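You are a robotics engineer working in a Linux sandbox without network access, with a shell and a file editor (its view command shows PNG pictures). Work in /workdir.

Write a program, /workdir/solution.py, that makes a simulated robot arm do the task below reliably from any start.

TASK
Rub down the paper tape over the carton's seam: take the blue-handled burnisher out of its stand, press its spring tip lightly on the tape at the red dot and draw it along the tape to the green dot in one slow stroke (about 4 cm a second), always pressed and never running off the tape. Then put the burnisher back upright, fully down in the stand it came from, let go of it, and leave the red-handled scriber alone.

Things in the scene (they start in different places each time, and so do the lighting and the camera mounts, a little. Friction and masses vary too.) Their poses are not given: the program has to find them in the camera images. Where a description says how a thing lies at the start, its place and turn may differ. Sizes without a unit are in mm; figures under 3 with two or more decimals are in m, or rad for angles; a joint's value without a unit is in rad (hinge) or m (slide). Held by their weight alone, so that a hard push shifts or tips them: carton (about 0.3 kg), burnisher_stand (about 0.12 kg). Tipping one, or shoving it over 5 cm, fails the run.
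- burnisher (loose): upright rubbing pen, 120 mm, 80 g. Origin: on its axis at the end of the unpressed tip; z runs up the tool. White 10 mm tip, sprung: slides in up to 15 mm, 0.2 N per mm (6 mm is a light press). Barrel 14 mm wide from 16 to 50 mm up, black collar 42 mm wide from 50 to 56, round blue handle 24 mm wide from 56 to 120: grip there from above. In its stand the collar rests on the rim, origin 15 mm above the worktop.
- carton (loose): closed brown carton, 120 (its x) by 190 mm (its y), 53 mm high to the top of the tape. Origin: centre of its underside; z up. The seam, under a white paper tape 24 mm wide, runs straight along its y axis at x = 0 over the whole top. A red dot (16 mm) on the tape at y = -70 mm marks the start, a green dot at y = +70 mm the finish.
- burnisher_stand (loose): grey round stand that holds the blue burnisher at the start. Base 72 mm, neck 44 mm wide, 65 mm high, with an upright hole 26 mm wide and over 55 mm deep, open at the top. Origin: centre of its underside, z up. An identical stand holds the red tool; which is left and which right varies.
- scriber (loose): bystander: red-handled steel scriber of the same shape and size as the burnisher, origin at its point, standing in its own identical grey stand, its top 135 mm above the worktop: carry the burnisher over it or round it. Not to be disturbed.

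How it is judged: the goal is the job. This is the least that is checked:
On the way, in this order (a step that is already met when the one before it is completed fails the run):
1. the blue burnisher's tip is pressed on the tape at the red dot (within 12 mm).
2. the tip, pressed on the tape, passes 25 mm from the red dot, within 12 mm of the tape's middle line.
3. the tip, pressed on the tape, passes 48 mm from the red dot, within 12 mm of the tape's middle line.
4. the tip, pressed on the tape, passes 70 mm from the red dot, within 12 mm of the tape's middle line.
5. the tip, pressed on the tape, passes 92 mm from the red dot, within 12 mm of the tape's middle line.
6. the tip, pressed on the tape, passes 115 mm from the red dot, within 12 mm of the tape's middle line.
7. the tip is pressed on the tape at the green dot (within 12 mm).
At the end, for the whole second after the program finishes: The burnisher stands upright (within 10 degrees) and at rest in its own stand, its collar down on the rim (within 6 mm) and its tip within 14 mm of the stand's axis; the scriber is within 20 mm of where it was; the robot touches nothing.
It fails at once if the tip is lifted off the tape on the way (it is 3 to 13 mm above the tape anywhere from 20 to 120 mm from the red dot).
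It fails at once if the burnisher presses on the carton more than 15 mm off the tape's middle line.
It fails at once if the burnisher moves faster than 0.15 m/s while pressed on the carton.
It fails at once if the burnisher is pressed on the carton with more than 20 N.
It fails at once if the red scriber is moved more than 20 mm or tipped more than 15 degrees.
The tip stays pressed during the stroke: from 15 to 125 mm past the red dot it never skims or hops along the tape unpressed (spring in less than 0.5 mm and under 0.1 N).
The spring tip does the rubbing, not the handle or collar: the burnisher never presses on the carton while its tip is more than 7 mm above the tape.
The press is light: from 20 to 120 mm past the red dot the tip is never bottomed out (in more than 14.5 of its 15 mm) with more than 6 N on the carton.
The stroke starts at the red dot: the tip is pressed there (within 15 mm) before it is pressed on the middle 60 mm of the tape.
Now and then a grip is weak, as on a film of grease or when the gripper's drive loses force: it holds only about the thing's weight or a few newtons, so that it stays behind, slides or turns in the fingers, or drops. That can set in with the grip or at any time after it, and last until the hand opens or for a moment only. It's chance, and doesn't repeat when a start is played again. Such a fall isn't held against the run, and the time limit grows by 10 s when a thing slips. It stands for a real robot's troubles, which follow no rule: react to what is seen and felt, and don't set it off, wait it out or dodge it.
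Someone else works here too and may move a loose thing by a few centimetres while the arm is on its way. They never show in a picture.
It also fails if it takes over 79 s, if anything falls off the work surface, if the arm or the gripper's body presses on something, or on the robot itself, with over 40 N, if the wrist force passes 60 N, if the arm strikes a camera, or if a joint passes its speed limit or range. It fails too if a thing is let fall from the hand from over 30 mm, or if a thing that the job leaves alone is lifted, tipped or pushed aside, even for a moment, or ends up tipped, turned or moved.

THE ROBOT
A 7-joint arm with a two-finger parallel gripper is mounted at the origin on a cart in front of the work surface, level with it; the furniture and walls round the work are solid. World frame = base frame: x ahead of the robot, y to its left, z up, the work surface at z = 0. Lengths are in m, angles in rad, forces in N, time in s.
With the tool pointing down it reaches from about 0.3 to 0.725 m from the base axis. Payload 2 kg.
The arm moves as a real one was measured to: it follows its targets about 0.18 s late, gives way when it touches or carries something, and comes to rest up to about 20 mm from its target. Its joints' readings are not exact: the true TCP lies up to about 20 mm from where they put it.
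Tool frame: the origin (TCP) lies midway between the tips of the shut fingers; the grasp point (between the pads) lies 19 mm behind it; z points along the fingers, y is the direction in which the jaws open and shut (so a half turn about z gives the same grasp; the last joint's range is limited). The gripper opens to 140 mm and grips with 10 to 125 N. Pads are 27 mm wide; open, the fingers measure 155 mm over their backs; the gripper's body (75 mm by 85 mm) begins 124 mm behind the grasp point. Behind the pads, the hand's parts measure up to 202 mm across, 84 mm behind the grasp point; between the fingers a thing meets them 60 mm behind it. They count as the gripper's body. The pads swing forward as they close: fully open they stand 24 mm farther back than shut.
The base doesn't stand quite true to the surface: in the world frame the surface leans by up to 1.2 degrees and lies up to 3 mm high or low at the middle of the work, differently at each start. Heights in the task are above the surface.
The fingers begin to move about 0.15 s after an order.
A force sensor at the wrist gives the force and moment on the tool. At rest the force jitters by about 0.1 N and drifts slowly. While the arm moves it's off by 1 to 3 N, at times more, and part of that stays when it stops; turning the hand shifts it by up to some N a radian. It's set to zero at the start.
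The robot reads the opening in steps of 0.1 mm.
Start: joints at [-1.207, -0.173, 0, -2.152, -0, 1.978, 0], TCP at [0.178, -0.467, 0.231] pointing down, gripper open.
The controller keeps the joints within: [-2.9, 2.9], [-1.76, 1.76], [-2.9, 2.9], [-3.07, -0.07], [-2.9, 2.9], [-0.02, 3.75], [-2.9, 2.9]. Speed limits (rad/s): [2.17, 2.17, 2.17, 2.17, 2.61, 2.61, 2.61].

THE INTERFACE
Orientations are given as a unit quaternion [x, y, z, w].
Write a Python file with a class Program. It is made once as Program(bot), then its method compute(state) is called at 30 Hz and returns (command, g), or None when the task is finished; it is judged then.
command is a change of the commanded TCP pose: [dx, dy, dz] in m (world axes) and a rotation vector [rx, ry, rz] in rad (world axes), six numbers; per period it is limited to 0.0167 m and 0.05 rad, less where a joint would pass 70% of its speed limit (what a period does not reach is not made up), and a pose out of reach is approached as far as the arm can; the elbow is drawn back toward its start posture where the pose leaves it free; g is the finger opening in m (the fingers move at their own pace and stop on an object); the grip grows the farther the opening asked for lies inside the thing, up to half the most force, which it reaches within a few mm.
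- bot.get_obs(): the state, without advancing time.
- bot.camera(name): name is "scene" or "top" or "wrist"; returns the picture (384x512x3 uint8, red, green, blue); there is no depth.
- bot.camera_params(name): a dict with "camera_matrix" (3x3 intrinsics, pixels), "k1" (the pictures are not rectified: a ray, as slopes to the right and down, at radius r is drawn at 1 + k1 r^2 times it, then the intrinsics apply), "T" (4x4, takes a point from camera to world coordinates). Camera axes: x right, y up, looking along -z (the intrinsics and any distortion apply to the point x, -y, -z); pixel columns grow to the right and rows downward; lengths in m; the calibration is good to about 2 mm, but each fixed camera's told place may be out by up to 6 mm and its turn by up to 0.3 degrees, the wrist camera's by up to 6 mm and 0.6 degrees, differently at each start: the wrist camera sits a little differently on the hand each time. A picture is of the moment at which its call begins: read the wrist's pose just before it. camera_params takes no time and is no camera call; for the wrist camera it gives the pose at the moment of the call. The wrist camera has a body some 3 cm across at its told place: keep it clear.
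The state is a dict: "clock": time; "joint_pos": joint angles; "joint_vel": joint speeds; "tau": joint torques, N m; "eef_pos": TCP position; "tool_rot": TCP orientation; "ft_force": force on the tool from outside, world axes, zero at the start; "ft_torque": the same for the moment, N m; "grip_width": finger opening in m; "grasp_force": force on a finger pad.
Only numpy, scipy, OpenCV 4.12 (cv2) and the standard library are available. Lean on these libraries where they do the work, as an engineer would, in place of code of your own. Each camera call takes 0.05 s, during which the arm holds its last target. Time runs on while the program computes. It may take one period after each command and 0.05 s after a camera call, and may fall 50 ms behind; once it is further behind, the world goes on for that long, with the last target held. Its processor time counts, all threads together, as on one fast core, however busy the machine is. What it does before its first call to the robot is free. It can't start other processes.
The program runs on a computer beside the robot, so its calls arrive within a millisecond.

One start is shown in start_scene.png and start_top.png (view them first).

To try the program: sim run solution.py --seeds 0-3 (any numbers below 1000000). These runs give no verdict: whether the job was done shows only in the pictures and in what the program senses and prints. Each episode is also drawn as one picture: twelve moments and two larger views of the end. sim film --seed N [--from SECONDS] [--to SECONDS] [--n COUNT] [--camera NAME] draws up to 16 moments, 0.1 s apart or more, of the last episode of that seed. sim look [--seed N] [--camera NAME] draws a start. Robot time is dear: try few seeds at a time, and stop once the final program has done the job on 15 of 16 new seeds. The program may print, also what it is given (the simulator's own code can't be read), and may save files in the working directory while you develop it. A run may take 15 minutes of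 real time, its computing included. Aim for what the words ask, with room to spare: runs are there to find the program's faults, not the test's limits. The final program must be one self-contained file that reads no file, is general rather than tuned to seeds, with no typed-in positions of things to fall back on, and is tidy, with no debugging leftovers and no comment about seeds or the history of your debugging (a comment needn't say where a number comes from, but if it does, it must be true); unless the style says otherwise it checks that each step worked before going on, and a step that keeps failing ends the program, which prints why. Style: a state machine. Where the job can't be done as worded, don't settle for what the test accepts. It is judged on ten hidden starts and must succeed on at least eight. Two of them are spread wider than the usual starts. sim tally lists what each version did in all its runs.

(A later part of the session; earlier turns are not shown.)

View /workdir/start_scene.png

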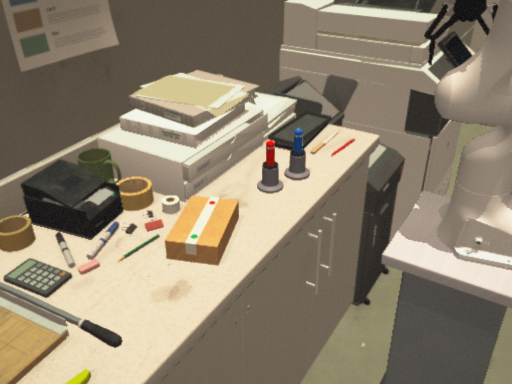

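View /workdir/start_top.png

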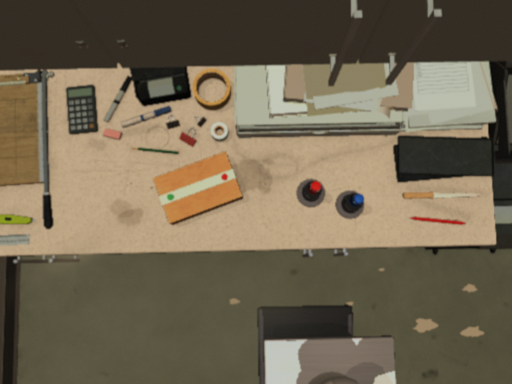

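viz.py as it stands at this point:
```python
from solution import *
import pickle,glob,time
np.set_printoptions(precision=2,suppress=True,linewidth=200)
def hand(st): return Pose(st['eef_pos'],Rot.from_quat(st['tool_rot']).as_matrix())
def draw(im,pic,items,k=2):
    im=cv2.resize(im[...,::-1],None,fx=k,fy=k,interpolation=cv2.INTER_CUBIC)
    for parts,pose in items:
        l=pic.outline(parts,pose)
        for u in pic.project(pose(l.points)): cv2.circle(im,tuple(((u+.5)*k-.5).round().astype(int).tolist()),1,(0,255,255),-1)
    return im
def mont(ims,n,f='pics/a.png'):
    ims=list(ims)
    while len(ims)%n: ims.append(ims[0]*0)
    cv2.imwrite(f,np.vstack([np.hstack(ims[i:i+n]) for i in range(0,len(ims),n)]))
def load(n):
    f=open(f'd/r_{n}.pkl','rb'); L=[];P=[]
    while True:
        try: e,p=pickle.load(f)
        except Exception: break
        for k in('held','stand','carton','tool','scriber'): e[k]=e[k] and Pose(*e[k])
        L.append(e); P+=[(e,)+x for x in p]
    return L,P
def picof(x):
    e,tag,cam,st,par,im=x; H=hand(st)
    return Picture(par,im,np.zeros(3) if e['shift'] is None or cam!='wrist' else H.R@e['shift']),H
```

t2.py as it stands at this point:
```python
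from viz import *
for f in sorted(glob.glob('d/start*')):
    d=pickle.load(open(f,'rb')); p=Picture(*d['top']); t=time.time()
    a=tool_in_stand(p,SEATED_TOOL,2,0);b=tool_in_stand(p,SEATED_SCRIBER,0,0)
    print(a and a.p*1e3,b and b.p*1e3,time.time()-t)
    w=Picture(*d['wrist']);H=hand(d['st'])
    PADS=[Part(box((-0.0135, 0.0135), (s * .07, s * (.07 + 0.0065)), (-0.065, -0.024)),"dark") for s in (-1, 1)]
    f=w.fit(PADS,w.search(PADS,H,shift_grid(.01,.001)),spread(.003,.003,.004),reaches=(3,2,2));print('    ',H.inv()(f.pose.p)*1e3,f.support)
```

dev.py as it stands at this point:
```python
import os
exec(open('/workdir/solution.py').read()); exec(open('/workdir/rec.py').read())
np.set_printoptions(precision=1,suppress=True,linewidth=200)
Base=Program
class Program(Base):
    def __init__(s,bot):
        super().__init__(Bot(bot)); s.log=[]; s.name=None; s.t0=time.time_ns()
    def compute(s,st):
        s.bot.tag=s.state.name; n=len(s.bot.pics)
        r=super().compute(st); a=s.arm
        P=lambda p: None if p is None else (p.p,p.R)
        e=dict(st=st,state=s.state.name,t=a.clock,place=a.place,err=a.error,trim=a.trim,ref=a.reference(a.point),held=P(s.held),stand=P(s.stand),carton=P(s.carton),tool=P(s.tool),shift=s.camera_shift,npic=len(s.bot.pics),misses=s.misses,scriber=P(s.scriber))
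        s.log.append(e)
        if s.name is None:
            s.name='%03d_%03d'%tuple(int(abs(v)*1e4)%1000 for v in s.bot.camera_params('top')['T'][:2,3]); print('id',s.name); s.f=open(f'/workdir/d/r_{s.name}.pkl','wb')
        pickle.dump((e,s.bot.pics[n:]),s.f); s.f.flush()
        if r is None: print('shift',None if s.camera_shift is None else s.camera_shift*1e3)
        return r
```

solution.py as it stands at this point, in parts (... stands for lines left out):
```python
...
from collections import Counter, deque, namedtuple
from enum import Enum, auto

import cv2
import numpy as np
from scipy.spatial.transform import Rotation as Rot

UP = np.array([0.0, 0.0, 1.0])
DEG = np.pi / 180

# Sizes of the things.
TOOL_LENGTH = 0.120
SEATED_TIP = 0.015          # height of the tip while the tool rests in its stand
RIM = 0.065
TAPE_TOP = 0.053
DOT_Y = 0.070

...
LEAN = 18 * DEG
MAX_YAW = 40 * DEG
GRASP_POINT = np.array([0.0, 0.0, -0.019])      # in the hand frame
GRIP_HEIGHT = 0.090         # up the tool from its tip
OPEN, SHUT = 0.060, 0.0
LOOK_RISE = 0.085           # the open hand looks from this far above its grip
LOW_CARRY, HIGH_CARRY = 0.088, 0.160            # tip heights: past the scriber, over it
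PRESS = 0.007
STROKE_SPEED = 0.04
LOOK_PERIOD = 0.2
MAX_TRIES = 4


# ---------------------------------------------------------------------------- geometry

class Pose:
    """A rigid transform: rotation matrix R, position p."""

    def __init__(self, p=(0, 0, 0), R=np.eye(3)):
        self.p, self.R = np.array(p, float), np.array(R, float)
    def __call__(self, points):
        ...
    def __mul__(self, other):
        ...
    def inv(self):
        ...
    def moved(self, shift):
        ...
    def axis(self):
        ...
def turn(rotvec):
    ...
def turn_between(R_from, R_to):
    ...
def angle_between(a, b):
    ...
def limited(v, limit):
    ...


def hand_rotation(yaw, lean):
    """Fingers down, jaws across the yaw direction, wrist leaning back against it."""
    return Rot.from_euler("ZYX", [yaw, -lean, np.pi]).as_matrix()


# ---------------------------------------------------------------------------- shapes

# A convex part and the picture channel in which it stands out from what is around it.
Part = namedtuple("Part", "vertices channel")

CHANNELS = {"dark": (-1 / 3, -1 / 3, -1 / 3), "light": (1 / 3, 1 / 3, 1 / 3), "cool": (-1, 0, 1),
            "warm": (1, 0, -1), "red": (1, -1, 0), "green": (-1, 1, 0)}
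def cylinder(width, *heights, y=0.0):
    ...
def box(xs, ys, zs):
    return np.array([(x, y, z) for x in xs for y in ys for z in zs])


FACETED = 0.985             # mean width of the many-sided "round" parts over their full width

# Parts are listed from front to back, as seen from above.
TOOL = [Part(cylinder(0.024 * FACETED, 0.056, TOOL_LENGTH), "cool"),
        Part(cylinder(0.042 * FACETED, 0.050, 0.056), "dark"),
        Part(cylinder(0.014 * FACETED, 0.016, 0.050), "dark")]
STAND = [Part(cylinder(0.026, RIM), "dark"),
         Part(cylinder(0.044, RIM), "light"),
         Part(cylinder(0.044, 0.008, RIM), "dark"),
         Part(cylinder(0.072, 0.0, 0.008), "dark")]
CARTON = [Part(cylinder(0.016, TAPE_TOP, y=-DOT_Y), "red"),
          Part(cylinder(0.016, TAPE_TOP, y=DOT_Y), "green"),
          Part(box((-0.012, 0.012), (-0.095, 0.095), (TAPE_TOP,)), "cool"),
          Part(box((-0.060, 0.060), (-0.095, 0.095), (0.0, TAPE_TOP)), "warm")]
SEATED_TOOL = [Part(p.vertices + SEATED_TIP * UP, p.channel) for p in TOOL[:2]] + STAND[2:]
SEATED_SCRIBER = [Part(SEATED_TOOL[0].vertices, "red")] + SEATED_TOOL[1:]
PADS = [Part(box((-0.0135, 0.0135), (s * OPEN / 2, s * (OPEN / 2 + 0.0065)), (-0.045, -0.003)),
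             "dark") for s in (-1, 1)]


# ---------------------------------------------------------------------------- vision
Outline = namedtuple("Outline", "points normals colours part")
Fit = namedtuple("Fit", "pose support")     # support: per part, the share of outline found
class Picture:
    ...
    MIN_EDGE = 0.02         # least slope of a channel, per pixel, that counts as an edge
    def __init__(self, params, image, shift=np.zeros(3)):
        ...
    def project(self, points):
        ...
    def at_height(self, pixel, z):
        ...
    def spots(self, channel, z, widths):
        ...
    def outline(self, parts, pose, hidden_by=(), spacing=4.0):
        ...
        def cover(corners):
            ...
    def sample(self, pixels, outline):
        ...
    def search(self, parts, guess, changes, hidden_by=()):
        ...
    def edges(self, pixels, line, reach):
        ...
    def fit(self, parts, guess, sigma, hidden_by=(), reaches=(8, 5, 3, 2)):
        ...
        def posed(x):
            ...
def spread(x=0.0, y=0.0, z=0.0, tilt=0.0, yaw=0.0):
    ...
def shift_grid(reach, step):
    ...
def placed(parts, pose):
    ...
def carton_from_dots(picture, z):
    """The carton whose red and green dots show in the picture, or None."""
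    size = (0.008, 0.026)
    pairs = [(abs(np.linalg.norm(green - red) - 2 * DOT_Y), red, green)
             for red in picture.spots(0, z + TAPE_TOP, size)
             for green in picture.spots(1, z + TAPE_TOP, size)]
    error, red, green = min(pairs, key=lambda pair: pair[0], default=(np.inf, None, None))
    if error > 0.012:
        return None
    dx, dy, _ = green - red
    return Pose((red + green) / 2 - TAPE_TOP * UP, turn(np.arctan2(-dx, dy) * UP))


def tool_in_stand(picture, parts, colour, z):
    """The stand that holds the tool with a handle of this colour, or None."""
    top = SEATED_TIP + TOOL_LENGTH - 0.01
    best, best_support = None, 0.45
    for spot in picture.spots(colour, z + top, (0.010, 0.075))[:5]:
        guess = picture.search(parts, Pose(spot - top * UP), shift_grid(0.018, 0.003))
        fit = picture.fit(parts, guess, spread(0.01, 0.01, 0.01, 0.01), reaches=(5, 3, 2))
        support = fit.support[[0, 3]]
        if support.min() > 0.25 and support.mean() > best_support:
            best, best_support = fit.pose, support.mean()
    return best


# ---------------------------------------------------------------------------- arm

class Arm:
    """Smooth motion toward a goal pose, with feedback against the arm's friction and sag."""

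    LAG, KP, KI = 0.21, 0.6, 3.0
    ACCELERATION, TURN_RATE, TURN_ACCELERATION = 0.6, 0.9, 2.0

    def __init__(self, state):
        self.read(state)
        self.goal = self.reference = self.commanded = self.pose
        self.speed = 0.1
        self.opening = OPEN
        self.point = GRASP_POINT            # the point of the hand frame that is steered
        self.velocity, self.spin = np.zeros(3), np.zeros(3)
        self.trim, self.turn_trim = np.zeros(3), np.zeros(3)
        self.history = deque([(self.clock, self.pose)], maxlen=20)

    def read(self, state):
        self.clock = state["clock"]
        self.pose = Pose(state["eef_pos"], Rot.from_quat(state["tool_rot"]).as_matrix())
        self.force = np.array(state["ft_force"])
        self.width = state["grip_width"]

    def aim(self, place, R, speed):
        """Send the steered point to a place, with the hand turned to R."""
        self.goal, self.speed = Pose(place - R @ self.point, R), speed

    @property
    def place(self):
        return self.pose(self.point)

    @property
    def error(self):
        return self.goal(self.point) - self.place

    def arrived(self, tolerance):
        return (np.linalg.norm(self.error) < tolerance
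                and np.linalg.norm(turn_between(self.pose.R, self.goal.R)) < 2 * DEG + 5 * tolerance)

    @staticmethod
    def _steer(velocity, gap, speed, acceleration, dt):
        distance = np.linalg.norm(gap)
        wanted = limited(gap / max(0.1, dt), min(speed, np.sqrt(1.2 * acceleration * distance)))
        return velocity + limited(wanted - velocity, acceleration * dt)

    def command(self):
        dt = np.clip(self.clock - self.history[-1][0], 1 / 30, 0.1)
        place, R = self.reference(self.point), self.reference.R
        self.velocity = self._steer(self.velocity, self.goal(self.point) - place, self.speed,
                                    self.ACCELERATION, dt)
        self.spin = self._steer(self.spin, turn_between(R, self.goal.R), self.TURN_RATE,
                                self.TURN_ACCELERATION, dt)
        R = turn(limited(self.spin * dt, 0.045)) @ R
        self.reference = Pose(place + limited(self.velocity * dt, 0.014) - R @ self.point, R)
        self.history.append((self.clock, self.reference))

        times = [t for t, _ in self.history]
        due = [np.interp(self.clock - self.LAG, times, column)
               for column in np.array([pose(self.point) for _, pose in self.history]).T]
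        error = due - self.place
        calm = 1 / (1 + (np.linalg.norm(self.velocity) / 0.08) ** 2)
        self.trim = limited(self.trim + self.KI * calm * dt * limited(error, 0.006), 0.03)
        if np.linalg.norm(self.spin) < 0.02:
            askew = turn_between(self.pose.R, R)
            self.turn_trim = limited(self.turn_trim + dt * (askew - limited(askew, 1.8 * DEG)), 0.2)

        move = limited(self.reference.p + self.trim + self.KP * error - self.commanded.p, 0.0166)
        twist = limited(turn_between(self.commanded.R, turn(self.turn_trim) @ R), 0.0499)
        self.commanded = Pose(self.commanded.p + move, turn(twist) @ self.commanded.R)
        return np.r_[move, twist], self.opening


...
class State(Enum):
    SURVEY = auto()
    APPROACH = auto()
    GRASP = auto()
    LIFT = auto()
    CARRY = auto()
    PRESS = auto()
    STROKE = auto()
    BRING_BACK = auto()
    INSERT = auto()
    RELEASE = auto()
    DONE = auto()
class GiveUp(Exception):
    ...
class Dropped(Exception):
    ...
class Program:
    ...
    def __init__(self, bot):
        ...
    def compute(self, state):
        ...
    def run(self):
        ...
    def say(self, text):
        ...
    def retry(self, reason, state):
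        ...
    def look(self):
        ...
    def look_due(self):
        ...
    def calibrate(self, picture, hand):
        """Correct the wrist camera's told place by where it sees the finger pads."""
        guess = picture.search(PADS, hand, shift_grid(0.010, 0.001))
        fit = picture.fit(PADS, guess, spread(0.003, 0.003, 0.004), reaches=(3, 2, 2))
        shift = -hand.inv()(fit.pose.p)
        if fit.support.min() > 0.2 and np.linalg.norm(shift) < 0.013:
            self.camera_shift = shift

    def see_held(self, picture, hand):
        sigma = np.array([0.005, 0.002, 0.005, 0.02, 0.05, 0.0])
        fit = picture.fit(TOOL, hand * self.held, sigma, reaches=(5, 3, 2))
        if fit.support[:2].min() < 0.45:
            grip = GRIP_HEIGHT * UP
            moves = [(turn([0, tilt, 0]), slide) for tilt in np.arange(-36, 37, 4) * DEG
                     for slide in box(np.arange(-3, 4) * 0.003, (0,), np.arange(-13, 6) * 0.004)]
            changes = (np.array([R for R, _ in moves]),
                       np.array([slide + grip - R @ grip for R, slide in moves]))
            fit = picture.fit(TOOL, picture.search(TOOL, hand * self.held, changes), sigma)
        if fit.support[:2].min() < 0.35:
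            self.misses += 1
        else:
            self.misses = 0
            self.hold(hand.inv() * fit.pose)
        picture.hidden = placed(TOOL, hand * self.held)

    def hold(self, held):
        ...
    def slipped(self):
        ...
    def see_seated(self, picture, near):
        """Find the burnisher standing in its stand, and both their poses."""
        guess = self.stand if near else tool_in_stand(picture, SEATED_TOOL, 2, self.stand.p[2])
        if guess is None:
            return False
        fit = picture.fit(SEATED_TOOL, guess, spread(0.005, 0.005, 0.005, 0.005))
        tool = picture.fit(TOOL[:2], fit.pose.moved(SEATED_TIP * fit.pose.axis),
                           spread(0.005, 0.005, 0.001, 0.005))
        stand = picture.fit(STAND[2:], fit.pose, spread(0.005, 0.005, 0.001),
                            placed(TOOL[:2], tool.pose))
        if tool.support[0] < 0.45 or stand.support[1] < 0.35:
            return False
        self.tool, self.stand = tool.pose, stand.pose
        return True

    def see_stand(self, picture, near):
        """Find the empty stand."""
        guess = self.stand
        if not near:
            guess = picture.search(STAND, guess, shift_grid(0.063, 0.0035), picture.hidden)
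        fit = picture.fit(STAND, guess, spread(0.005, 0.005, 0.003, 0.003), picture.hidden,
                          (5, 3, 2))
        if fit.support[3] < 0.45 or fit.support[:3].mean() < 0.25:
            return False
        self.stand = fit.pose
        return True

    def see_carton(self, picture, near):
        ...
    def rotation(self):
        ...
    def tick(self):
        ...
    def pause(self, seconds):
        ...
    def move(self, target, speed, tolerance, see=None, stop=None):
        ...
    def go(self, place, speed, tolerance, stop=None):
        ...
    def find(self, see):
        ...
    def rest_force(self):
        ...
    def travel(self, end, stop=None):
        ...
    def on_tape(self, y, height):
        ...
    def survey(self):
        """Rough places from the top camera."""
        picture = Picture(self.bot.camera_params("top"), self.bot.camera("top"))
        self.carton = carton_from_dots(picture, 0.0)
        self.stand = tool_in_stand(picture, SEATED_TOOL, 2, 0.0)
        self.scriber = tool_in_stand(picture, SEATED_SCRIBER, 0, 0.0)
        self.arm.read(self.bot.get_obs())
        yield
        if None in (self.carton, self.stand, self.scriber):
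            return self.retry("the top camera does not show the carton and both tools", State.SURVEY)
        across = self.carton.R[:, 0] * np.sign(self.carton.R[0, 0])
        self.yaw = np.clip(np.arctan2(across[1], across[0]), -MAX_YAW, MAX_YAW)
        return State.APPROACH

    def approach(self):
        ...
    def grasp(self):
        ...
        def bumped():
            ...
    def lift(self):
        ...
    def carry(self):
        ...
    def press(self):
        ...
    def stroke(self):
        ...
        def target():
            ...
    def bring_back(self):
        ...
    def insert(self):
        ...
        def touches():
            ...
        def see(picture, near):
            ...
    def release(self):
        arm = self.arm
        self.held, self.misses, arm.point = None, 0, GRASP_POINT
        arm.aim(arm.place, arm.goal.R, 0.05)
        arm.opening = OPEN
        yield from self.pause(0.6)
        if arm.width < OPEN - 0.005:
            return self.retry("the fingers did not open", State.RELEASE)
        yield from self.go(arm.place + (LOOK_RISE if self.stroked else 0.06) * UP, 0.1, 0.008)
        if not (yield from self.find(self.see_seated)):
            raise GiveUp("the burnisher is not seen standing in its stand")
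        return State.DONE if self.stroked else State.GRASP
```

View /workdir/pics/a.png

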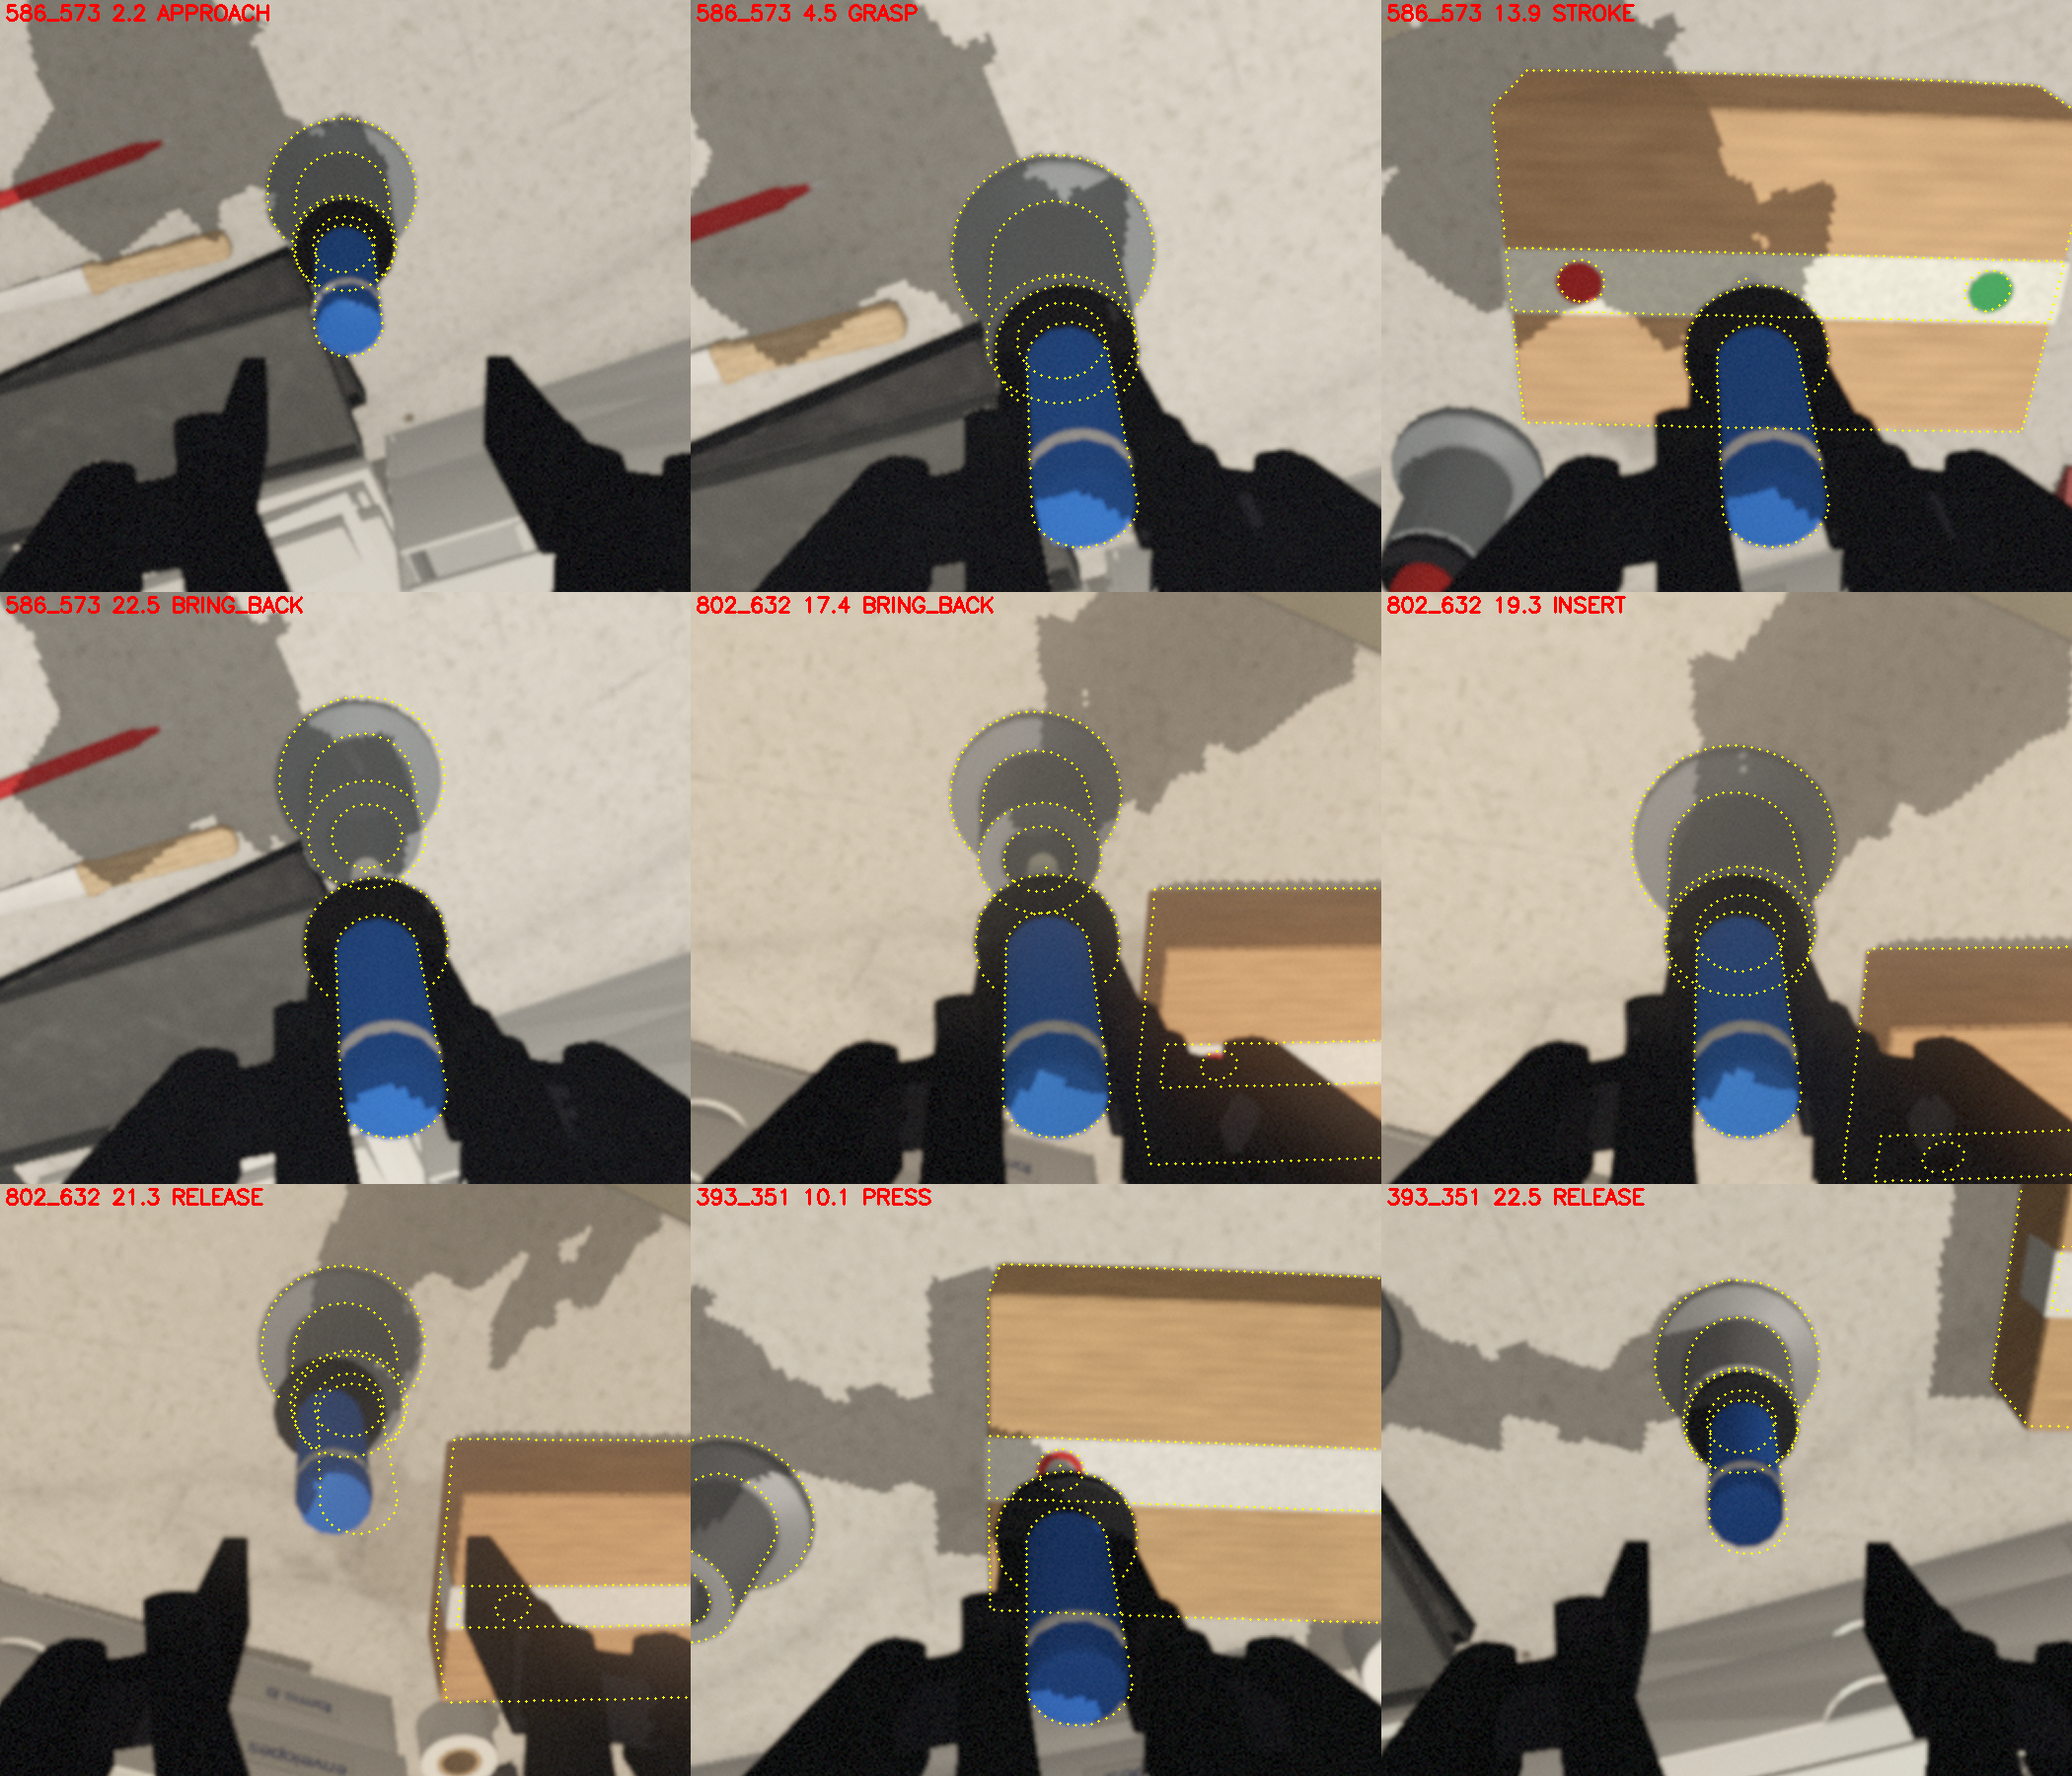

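```bash
cd /workdir; sim film --seed 1 --from 19.3 --to 20.8 --n 12 --camera wrist; cat > t3.py <<'E'
from viz import *
ims=[]
for n,t in (('586_573',7.5),('586_573',22.5),('802_632',15.4),('802_632',16.5),('393_351',6.9),('393_351',18.2)):
    L,P=load(n);x=min((x for x in P if x[2]=='wrist'),key=lambda x:abs(x[3]['clock']-t));p,H=picof(x);T=H*x[0]['held']
    k=6;im=cv2.resize((255*(x[-1][...,::-1]/255.)**.6).astype(np.uint8),None,fx=k,fy=k,interpolation=cv2.INTER_CUBIC)
    parts=TOOL+[Part(np.vstack([cylinder(.01*np.cos(a),.005+.005*np.sin(a)) for a in np.linspace(-1.5,1.5,9)]),'light')]
    l=p.outline(parts,T,spacing=3)
    for u in p.project(T(l.points)): cv2.circle(im,tuple(((u+.5)*k-.5).round().astype(int).tolist()),1,(0,0,255),-1)
    c=p.project(T.p).astype(int); ims.append(im[(c[1]-15)*k:(c[1]+155)*k,(c[0]-45)*k:(c[0]+55)*k])
mont(ims,3)
E
python3 t3.py
```

View /workdir/pics/a.png

```text
picture: /workdir/pics/part_0_1.png
```

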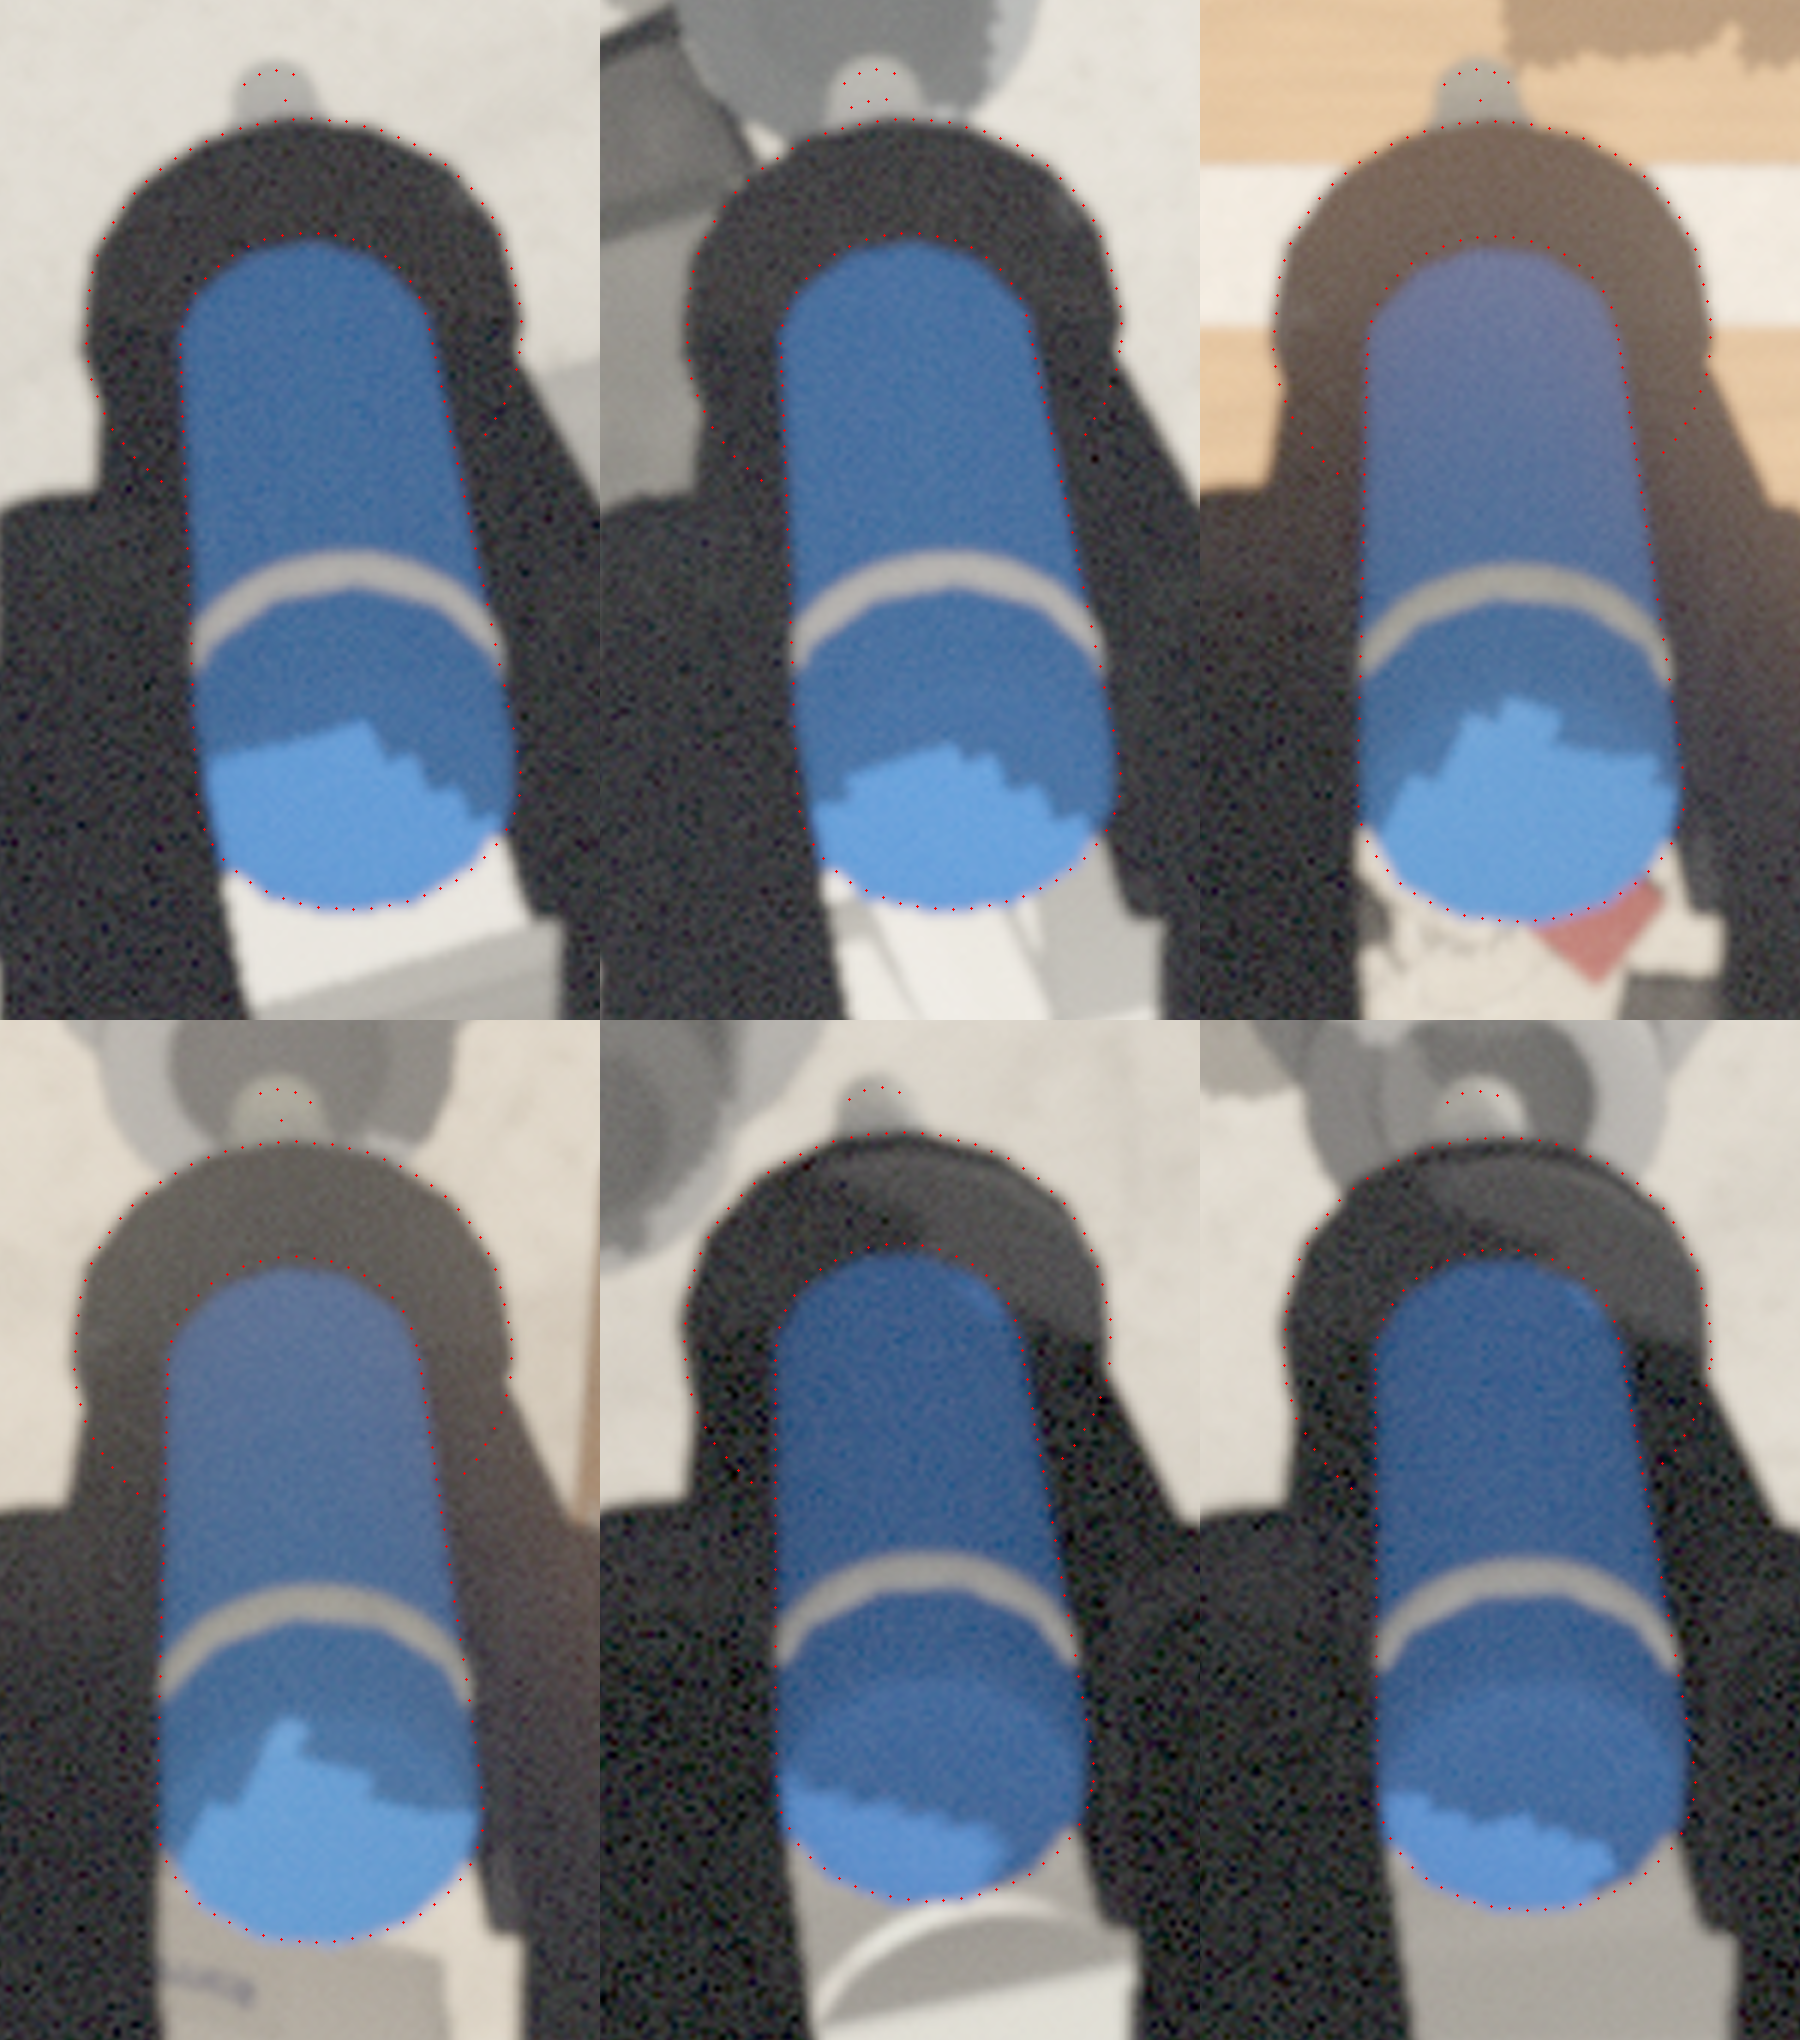

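View /workdir/pics/part_0_1.png

```bash
cd /workdir; cat > t4.py <<'E'
from viz import *
R={n:load(n) for n in ('586_573','802_632','393_351')}
for z0,z1,w in ((.056,.12,.985),(.057,.12,.985),(.057,.1185,.985),(.057,.117,.985),(.0565,.118,.985),(.057,.118,.995)):
    T=[Part(cylinder(.024*w,z0,z1),'cool'),TOOL[1]]
    print(z0,z1,w)
    for n,(L,P) in R.items():
        out=[]
        for x in [x for x in P if x[0]['held']][:2]:
            p,H=picof(x);e=x[0];f=p.fit(T,H*e['held'],np.array([0.005, 0.002, 0.005, 0.02, 0.05, 0.0]));f=p.fit(T,f.pose,np.array([0.005, 0.002, 0.005, 0.02, 0.05, 0.0]))
            s=p.fit(STAND[2:],e['stand'],spread(.005,.005,.005),placed(T,f.pose))
            out.append(np.r_[s.pose.inv()(f.pose.p)*1e3,np.degrees((s.pose.inv()*f.pose).axis[:2]),f.support,(f.pose.p-(H*e['held']).p)*1e3])
        print('   ',np.mean(out,0))
E
python3 t4.py
```

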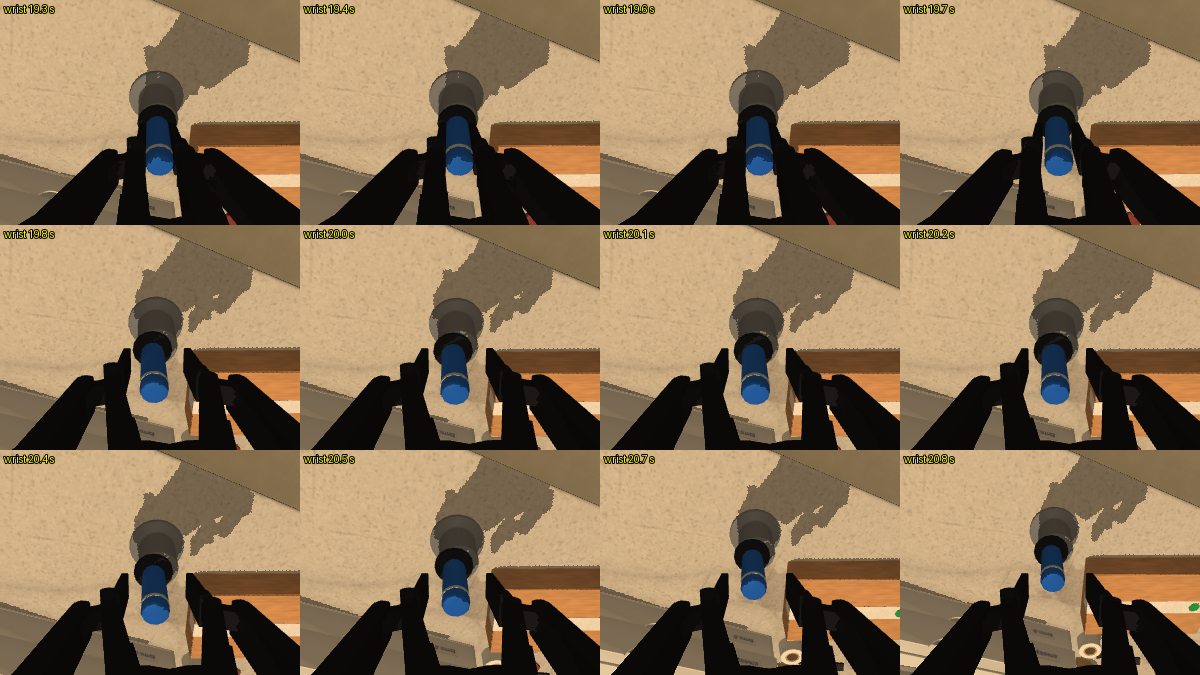

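```text
0.056 0.12 0.985
    [ 3.44 -0.29 13.28 -0.85  0.66  0.69  0.71  0.08 -0.05  0.13]
    [ 2.    2.27 15.45 -0.99 -1.35  0.77  0.7   0.06  0.06  0.23]
    [ 2.69 -1.41 14.83 -1.67  1.59  0.66  0.72  0.16 -0.    0.31]
0.057 0.12 0.985
    [ 3.58 -0.33 13.25 -0.89  0.68  0.73  0.7   0.22 -0.09  0.1 ]
    [ 2.07  2.3  15.51 -1.05 -1.38  0.77  0.72  0.13  0.09  0.29]
    [ 2.78 -1.37 15.1  -1.82  1.59  0.82  0.71  0.24  0.04  0.58]
0.057 0.1185 0.985
    [ 1.78  0.04 13.91  0.54  0.39  0.78  0.72 -1.58  0.28  0.74]
    [ 0.68  1.56 16.62 -0.16 -0.92  0.81  0.76 -1.27 -0.63  1.39]
    [ 1.37 -0.99 15.6  -0.68  1.28  0.84  0.74 -1.18  0.41  1.06]
0.057 0.117 0.985
    [ 0.19  0.24 14.8   1.67  0.27  0.8   0.77 -3.18  0.49  1.62]
    [-0.73  0.91 17.67  0.81 -0.48  0.9   0.76 -2.68 -1.26  2.41]
    [-0.04 -0.62 16.68  0.19  1.07  0.84  0.7  -2.6   0.76  2.15]
0.0565 0.118 0.985
    [ 1.3   0.14 14.06  0.9   0.31  0.74  0.74 -2.07  0.39  0.89]
    [ 0.14  1.3  16.83  0.27 -0.72  0.77  0.76 -1.81 -0.88  1.58]
    [ 0.87 -0.88 15.96 -0.38  1.21  0.8   0.73 -1.68  0.52  1.42]
0.057 0.118 0.995
    [ 1.45  0.13 13.03  1.32  0.18  0.76  0.74 -1.91  0.36 -0.14]
    [ 0.17  1.37 15.45  0.85 -0.46  0.76  0.73 -1.77 -0.84  0.23]
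    [ 0.87 -1.   14.4   0.33  1.11  0.82  0.7  -1.66  0.42 -0.14]
```

```bash
cd /workdir; python3 - <<'E'
s=open('solution.py').read()
def rep(a,b):
    global s
    assert s.count(a)==1,a
    s=s.replace(a,b)
def between(a,b,new):
    global s
    i=s.index(a);j=s.index(b,i);s=s[:i]+new+s[j:]
between('FACETED =','STAND = [','''# Outlines as they show in pictures; parts are listed from front to back, as seen from above.
TOOL = [Part(cylinder(0.0238, 0.057, 0.1178), "cool"),
        Part(cylinder(0.0414, 0.050, 0.056), "dark")]
SCRIBER = [Part(TOOL[0].vertices, "red"), TOOL[1]]
''')
between('SEATED_TOOL =','PADS =','')
between('def tool_in_stand','# ------------------------------------------------------------'+'---------------- arm','''def fit_seated(picture, parts, tool, stand):
    """Refine the poses of a tool and of the stand it is in: (support, tool, stand)."""
    tool = picture.fit(parts, tool, spread(0.004, 0.004, 0.002, 0.005), reaches=(5, 3, 2))
    stand = picture.fit(STAND[2:], stand, spread(0.004, 0.004, 0.002), placed(parts, tool.pose),
                        (5, 3, 2))
    return min(tool.support[0], stand.support[1]), tool.pose, stand.pose


def find_seated(picture, parts, colour, z):
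    """Search for a tool with a handle of this colour in a stand: (support, tool, stand)."""
    both = [Part(part.vertices + SEATED_TIP * UP, part.channel) for part in parts] + STAND[2:]
    top = SEATED_TIP + TOOL_LENGTH - 0.01
    play = shift_grid(0.008, 0.001)
    found = [(0.0, None, None)]
    for spot in picture.spots(colour, z + top, (0.010, 0.075))[:4]:
        guess = picture.search(both, Pose(spot - top * UP), shift_grid(0.021, 0.003))
        guess = Pose(picture.fit(both, guess, spread(0.01, 0.01, 0.01, 0.01)).pose.p)
        tool = picture.search(parts, guess.moved(SEATED_TIP * UP), play)
        stand = picture.search(STAND[2:], guess, play, placed(parts, tool))
        found.append(fit_seated(picture, parts, tool, stand))
    return max(found, key=lambda f: f[0])


''')
between('        guess = self.stand if near else','    def see_stand','''        if near:
            support, tool, stand = fit_seated(picture, TOOL, self.tool, self.stand)
        else:
            support, tool, stand = find_seated(picture, TOOL, BLUE, self.stand.p[2])
        if support < 0.35:
            return False
        self.tool, self.stand = tool, stand
        return True

''')
rep('''        if fit.support[3] < 0.45 or fit.support[:3].mean() < 0.25:''','''        if fit.support[3] < 0.45:''')
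between('        self.stand = tool_in_stand','        across = self','''        blue, _, self.stand = find_seated(picture, TOOL, BLUE, 0.0)
        red, _, self.scriber = find_seated(picture, SCRIBER, RED, 0.0)
        self.arm.read(self.bot.get_obs())
        yield
        if self.carton is None or min(blue, red) < 0.3:
            return self.retry("the top camera does not show the carton and both tools", State.SURVEY)
''')
rep("picture.spots(0, z","picture.spots(RED, z");rep("picture.spots(1, z","picture.spots(GREEN, z")
rep("DEG = np.pi / 180\n","DEG = np.pi / 180\nRED, GREEN, BLUE = range(3)\n")
s=s.replace("fit.support[:2].min()","fit.support.min()")
rep('''        arm.aim(arm.place, arm.goal.R, 0.05)
        arm.opening = OPEN
        yield from self.pause(0.6)
''','''        arm.aim(arm.place + 0.001 * UP, arm.goal.R, 0.05)
        for arm.opening in np.linspace(arm.width - 0.003, arm.width + 0.006, 12):
            yield
        arm.opening = OPEN
        yield from self.pause(0.5)
''')
rep('''        self.history = deque([(self.clock, self.pose)], maxlen=20)
''','''        self.history = deque([(self.clock, self.pose)], maxlen=20)
        self.trail = deque([(self.clock - 0.1, self.pose)], maxlen=3)
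''')
rep('''        self.history.append((self.clock, self.reference))
''','''        self.history.append((self.clock, self.reference))
        self.trail.append((self.clock, self.pose))
''')
between('        return (np.linalg.norm(self.error) <','    @staticmethod','''        """Whether the steered point is at its goal and slow enough to stay there."""
        then, pose = self.trail[0]
        speed = np.linalg.norm(self.place - pose(self.point)) / max(self.clock - then, 0.03)
        askew = np.linalg.norm(turn_between(self.pose.R, self.goal.R))
        return (np.linalg.norm(self.error) < tolerance and speed < 7 * tolerance
                and askew < 2 * DEG + 5 * tolerance)

''')
open('solution.py','w').write(s)
E
cat > t2.py <<'E'
from viz import *
for f in sorted(glob.glob('d/start*')):
    d=pickle.load(open(f,'rb')); p=Picture(*d['top']); t=time.time()
    a=find_seated(p,TOOL,2,0);b=find_seated(p,SCRIBER,0,0)
    print(a[0],a[2].p*1e3,b[0],b[2].p*1e3,time.time()-t)
for n in ('586_573','802_632','393_351'):
    L,P=load(n)
    for x in P:
        if x[2]=='wrist' and x[1] in('APPROACH','RELEASE'):
            a=find_seated(picof(x)[0],TOOL,2,0);print(x[1],a[0],a[2].p*1e3,a[2].inv()(a[1].p)*1e3)
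E
OMP_NUM_THREADS=1 python3 t2.py;  sim run dev.py --seeds 3-10 | grep -vE 's  [A-Z_]+$|drawn|printed'
```

```text
0.5555555555555556 [469.63 118.75   0.51] 0.8333333333333334 [ 475.43 -136.16    0.77] 0.09520363807678223
0.9166666666666666 [ 518.13 -153.07    0.72] 0.9 [555.34  63.04   0.28] 0.12018275260925293
0.5 [521.99  96.05   0.35] 0.6363636363636364 [ 475.31 -135.95    1.2 ] 0.09624624252319336
0.07692307692307693 [525.93  -9.14   0.72] 0.7272727272727273 [ 460.67 -168.82    1.75] 0.11310410499572754
1.0 [459.38 -24.24  -0.38] 0.9 [550.74  26.91   0.43] 0.09011983871459961
0.18181818181818182 [503.36 -79.96   0.51] 0.7272727272727273 [ 423.22 -164.13    1.  ] 0.0934600830078125
0.9090909090909091 [560.77 -37.86  -0.48] 0.7272727272727273 [ 513.09 -126.74    2.18] 0.07125401496887207
0.4166666666666667 [ 557.15 -135.66    0.03] 0.6 [471.73  -8.13   0.01] 0.11452460289001465
APPROACH 0.8780487804878049 [ 527.2  -167.09   -1.57] [ 0.23  0.38 13.8 ]
APPROACH 0.8333333333333334 [ 526.92 -167.12   -1.34] [ 0.21  0.44 14.09]
APPROACH 0.8372093023255814 [489.69 105.31   1.75] [ 0.6   1.27 14.66]
APPROACH 0.8372093023255814 [489.67 105.37   1.83] [ 0.81  1.26 14.29]
RELEASE 0.7346938775510204 [489.89 107.08   1.22] [ 2.45 -4.25 15.17]
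RELEASE 0.7916666666666666 [490.08 106.88   1.01] [ 2.67 -4.11 14.8 ]
RELEASE 0.7708333333333334 [490.02 106.9    1.38] [ 2.55 -4.17 14.97]
APPROACH 0.6190476190476191 [541.83  -9.07   0.2 ] [-0.42 -1.   14.08]
APPROACH 0.5714285714285714 [541.86  -9.13  -0.06] [-0.39 -1.02 13.96]
RELEASE 0.6041666666666666 [542.75  -7.2    0.31] [ 0.02 -0.28 14.14]
seed 3: ran (22.97 s)
  peaks (forces smoothed over 0.04 s; joint_speed as a share of its limit): {'wrist_N': 1.82, 'joint_speed': 0.33}; upsets: ['carton was moved 25 mm at 2.4 s']
    id 323_459
     12.6 s  pressed with 1.3 N
     20.2 s  the wrist camera does not show the empty stand
     20.7 s  the wrist camera does not show the empty stand
     21.2 s  the wrist camera does not show the empty stand
     21.7 s  the wrist camera does not show the empty stand
     21.7 s  giving up in BRING_BACK: the wrist camera does not show the empty stand (4 times)
    shift None
seed 4: stopped at 25.90 s: the program stopped with an error, or used up its computing time (25.9 s)
  peaks (forces smoothed over 0.04 s; joint_speed as a share of its limit): {'wrist_N': 2.95, 'joint_speed': 0.37}
    Traceback (most recent call last):
      File "/workdir/dev.py", line 16, in compute
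        pickle.dump((e,s.bot.pics[n:]),s.f); s.f.flush()
        ~~~~~~~~~~~^^^^^^^^^^^^^^^^^^^^^^^^
    OSError: [Errno 27] File too large
    id 759_646
     14.4 s  pressed with 1.6 N
     14.4 s  the tip did not press on the red dot
     18.6 s  pressed with 1.3 N
     18.6 s  the tip did not press on the red dot
     22.2 s  pressed with 1.3 N
seed 5: ran (1.63 s)
  peaks (forces smoothed over 0.04 s; joint_speed as a share of its limit): {'wrist_N': 0.31, 'joint_speed': 0.0}
    id 350_365
      0.1 s  the top camera does not show the carton and both tools
      0.2 s  the top camera does not show the carton and both tools
      0.2 s  the top camera does not show the carton and both tools
      0.3 s  the top camera does not show the carton and both tools
      0.3 s  giving up in SURVEY: the top camera does not show the carton and both tools (4 times)
    shift None
seed 6: ran (25.4 s)
  peaks (forces smoothed over 0.04 s; joint_speed as a share of its limit): {'wrist_N': 2.23, 'joint_speed': 0.28}
    id 619_366
     11.7 s  pressed with 1.2 N
     22.0 s  tip in stand [ 1.  -0.1 13.3]
     24.1 s  done: the tape is rubbed down and the burnisher is back in its stand
    shift [-0.3  1.4  7.7]
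seed 7: stopped at 26.43 s: the program stopped with an error, or used up its computing time (26.43 s)
  peaks (forces smoothed over 0.04 s; joint_speed as a share of its limit): {'wrist_N': 2.83, 'joint_speed': 0.25}
    Traceback (most recent call last):
      File "/workdir/dev.py", line 16, in compute
        pickle.dump((e,s.bot.pics[n:]),s.f); s.f.flush()
        ~~~~~~~~~~~^^^^^^^^^^^^^^^^^^^^^^^^
    OSError: [Errno 27] File too large
    id 466_488
     14.5 s  pressed with 1.5 N
seed 8: stopped at 30.33 s: the program stopped with an error, or used up its computing time (30.33 s)
  peaks (forces smoothed over 0.04 s; joint_speed as a share of its limit): {'wrist_N': 4.22, 'joint_speed': 0.26}
    Traceback (most recent call last):
      File "/workdir/dev.py", line 16, in compute
        pickle.dump((e,s.bot.pics[n:]),s.f); s.f.flush()
        ~~~~~~~~~~~^^^^^^^^^^^^^^^^^^^^^^^^
    OSError: [Errno 27] File too large
    id 429_688
      8.0 s  the burnisher slips in the fingers
     12.6 s  tip in stand [ 2.8 -0.4 14.4]
     19.1 s  the burnisher slips in the fingers
     24.4 s  tip in stand [ 2.4 -0.4 13.5]
seed 9: ran (6.02 s)
  peaks (forces smoothed over 0.04 s; joint_speed as a share of its limit): {'wrist_N': 1.54, 'joint_speed': 0.28}
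    id 505_651
      0.1 s  the top camera does not show the carton and both tools
      2.9 s  the wrist camera does not show the burnisher in its stand
      3.8 s  the wrist camera does not show the burnisher in its stand
      4.3 s  the wrist camera does not show the burnisher in its stand
      4.7 s  the wrist camera does not show the burnisher in its stand
      4.7 s  giving up in APPROACH: the wrist camera does not show the burnisher in its stand (4 times)
    shift [0.9 2.4 4.9]
seed 10: ran (25.32 s, 0.05 s of it while the program computed)
  peaks (forces smoothed over 0.04 s; joint_speed as a share of its limit): {'wrist_N': 4.44, 'joint_speed': 0.37}
    id 659_459
     11.6 s  pressed with 1.5 N
     21.9 s  tip in stand [ 3.4  0.2 15.1]
     24.0 s  done: the tape is rubbed down and the burnisher is back in its stand
    shift [-2.5 -4.3  1.3]
8 run
```

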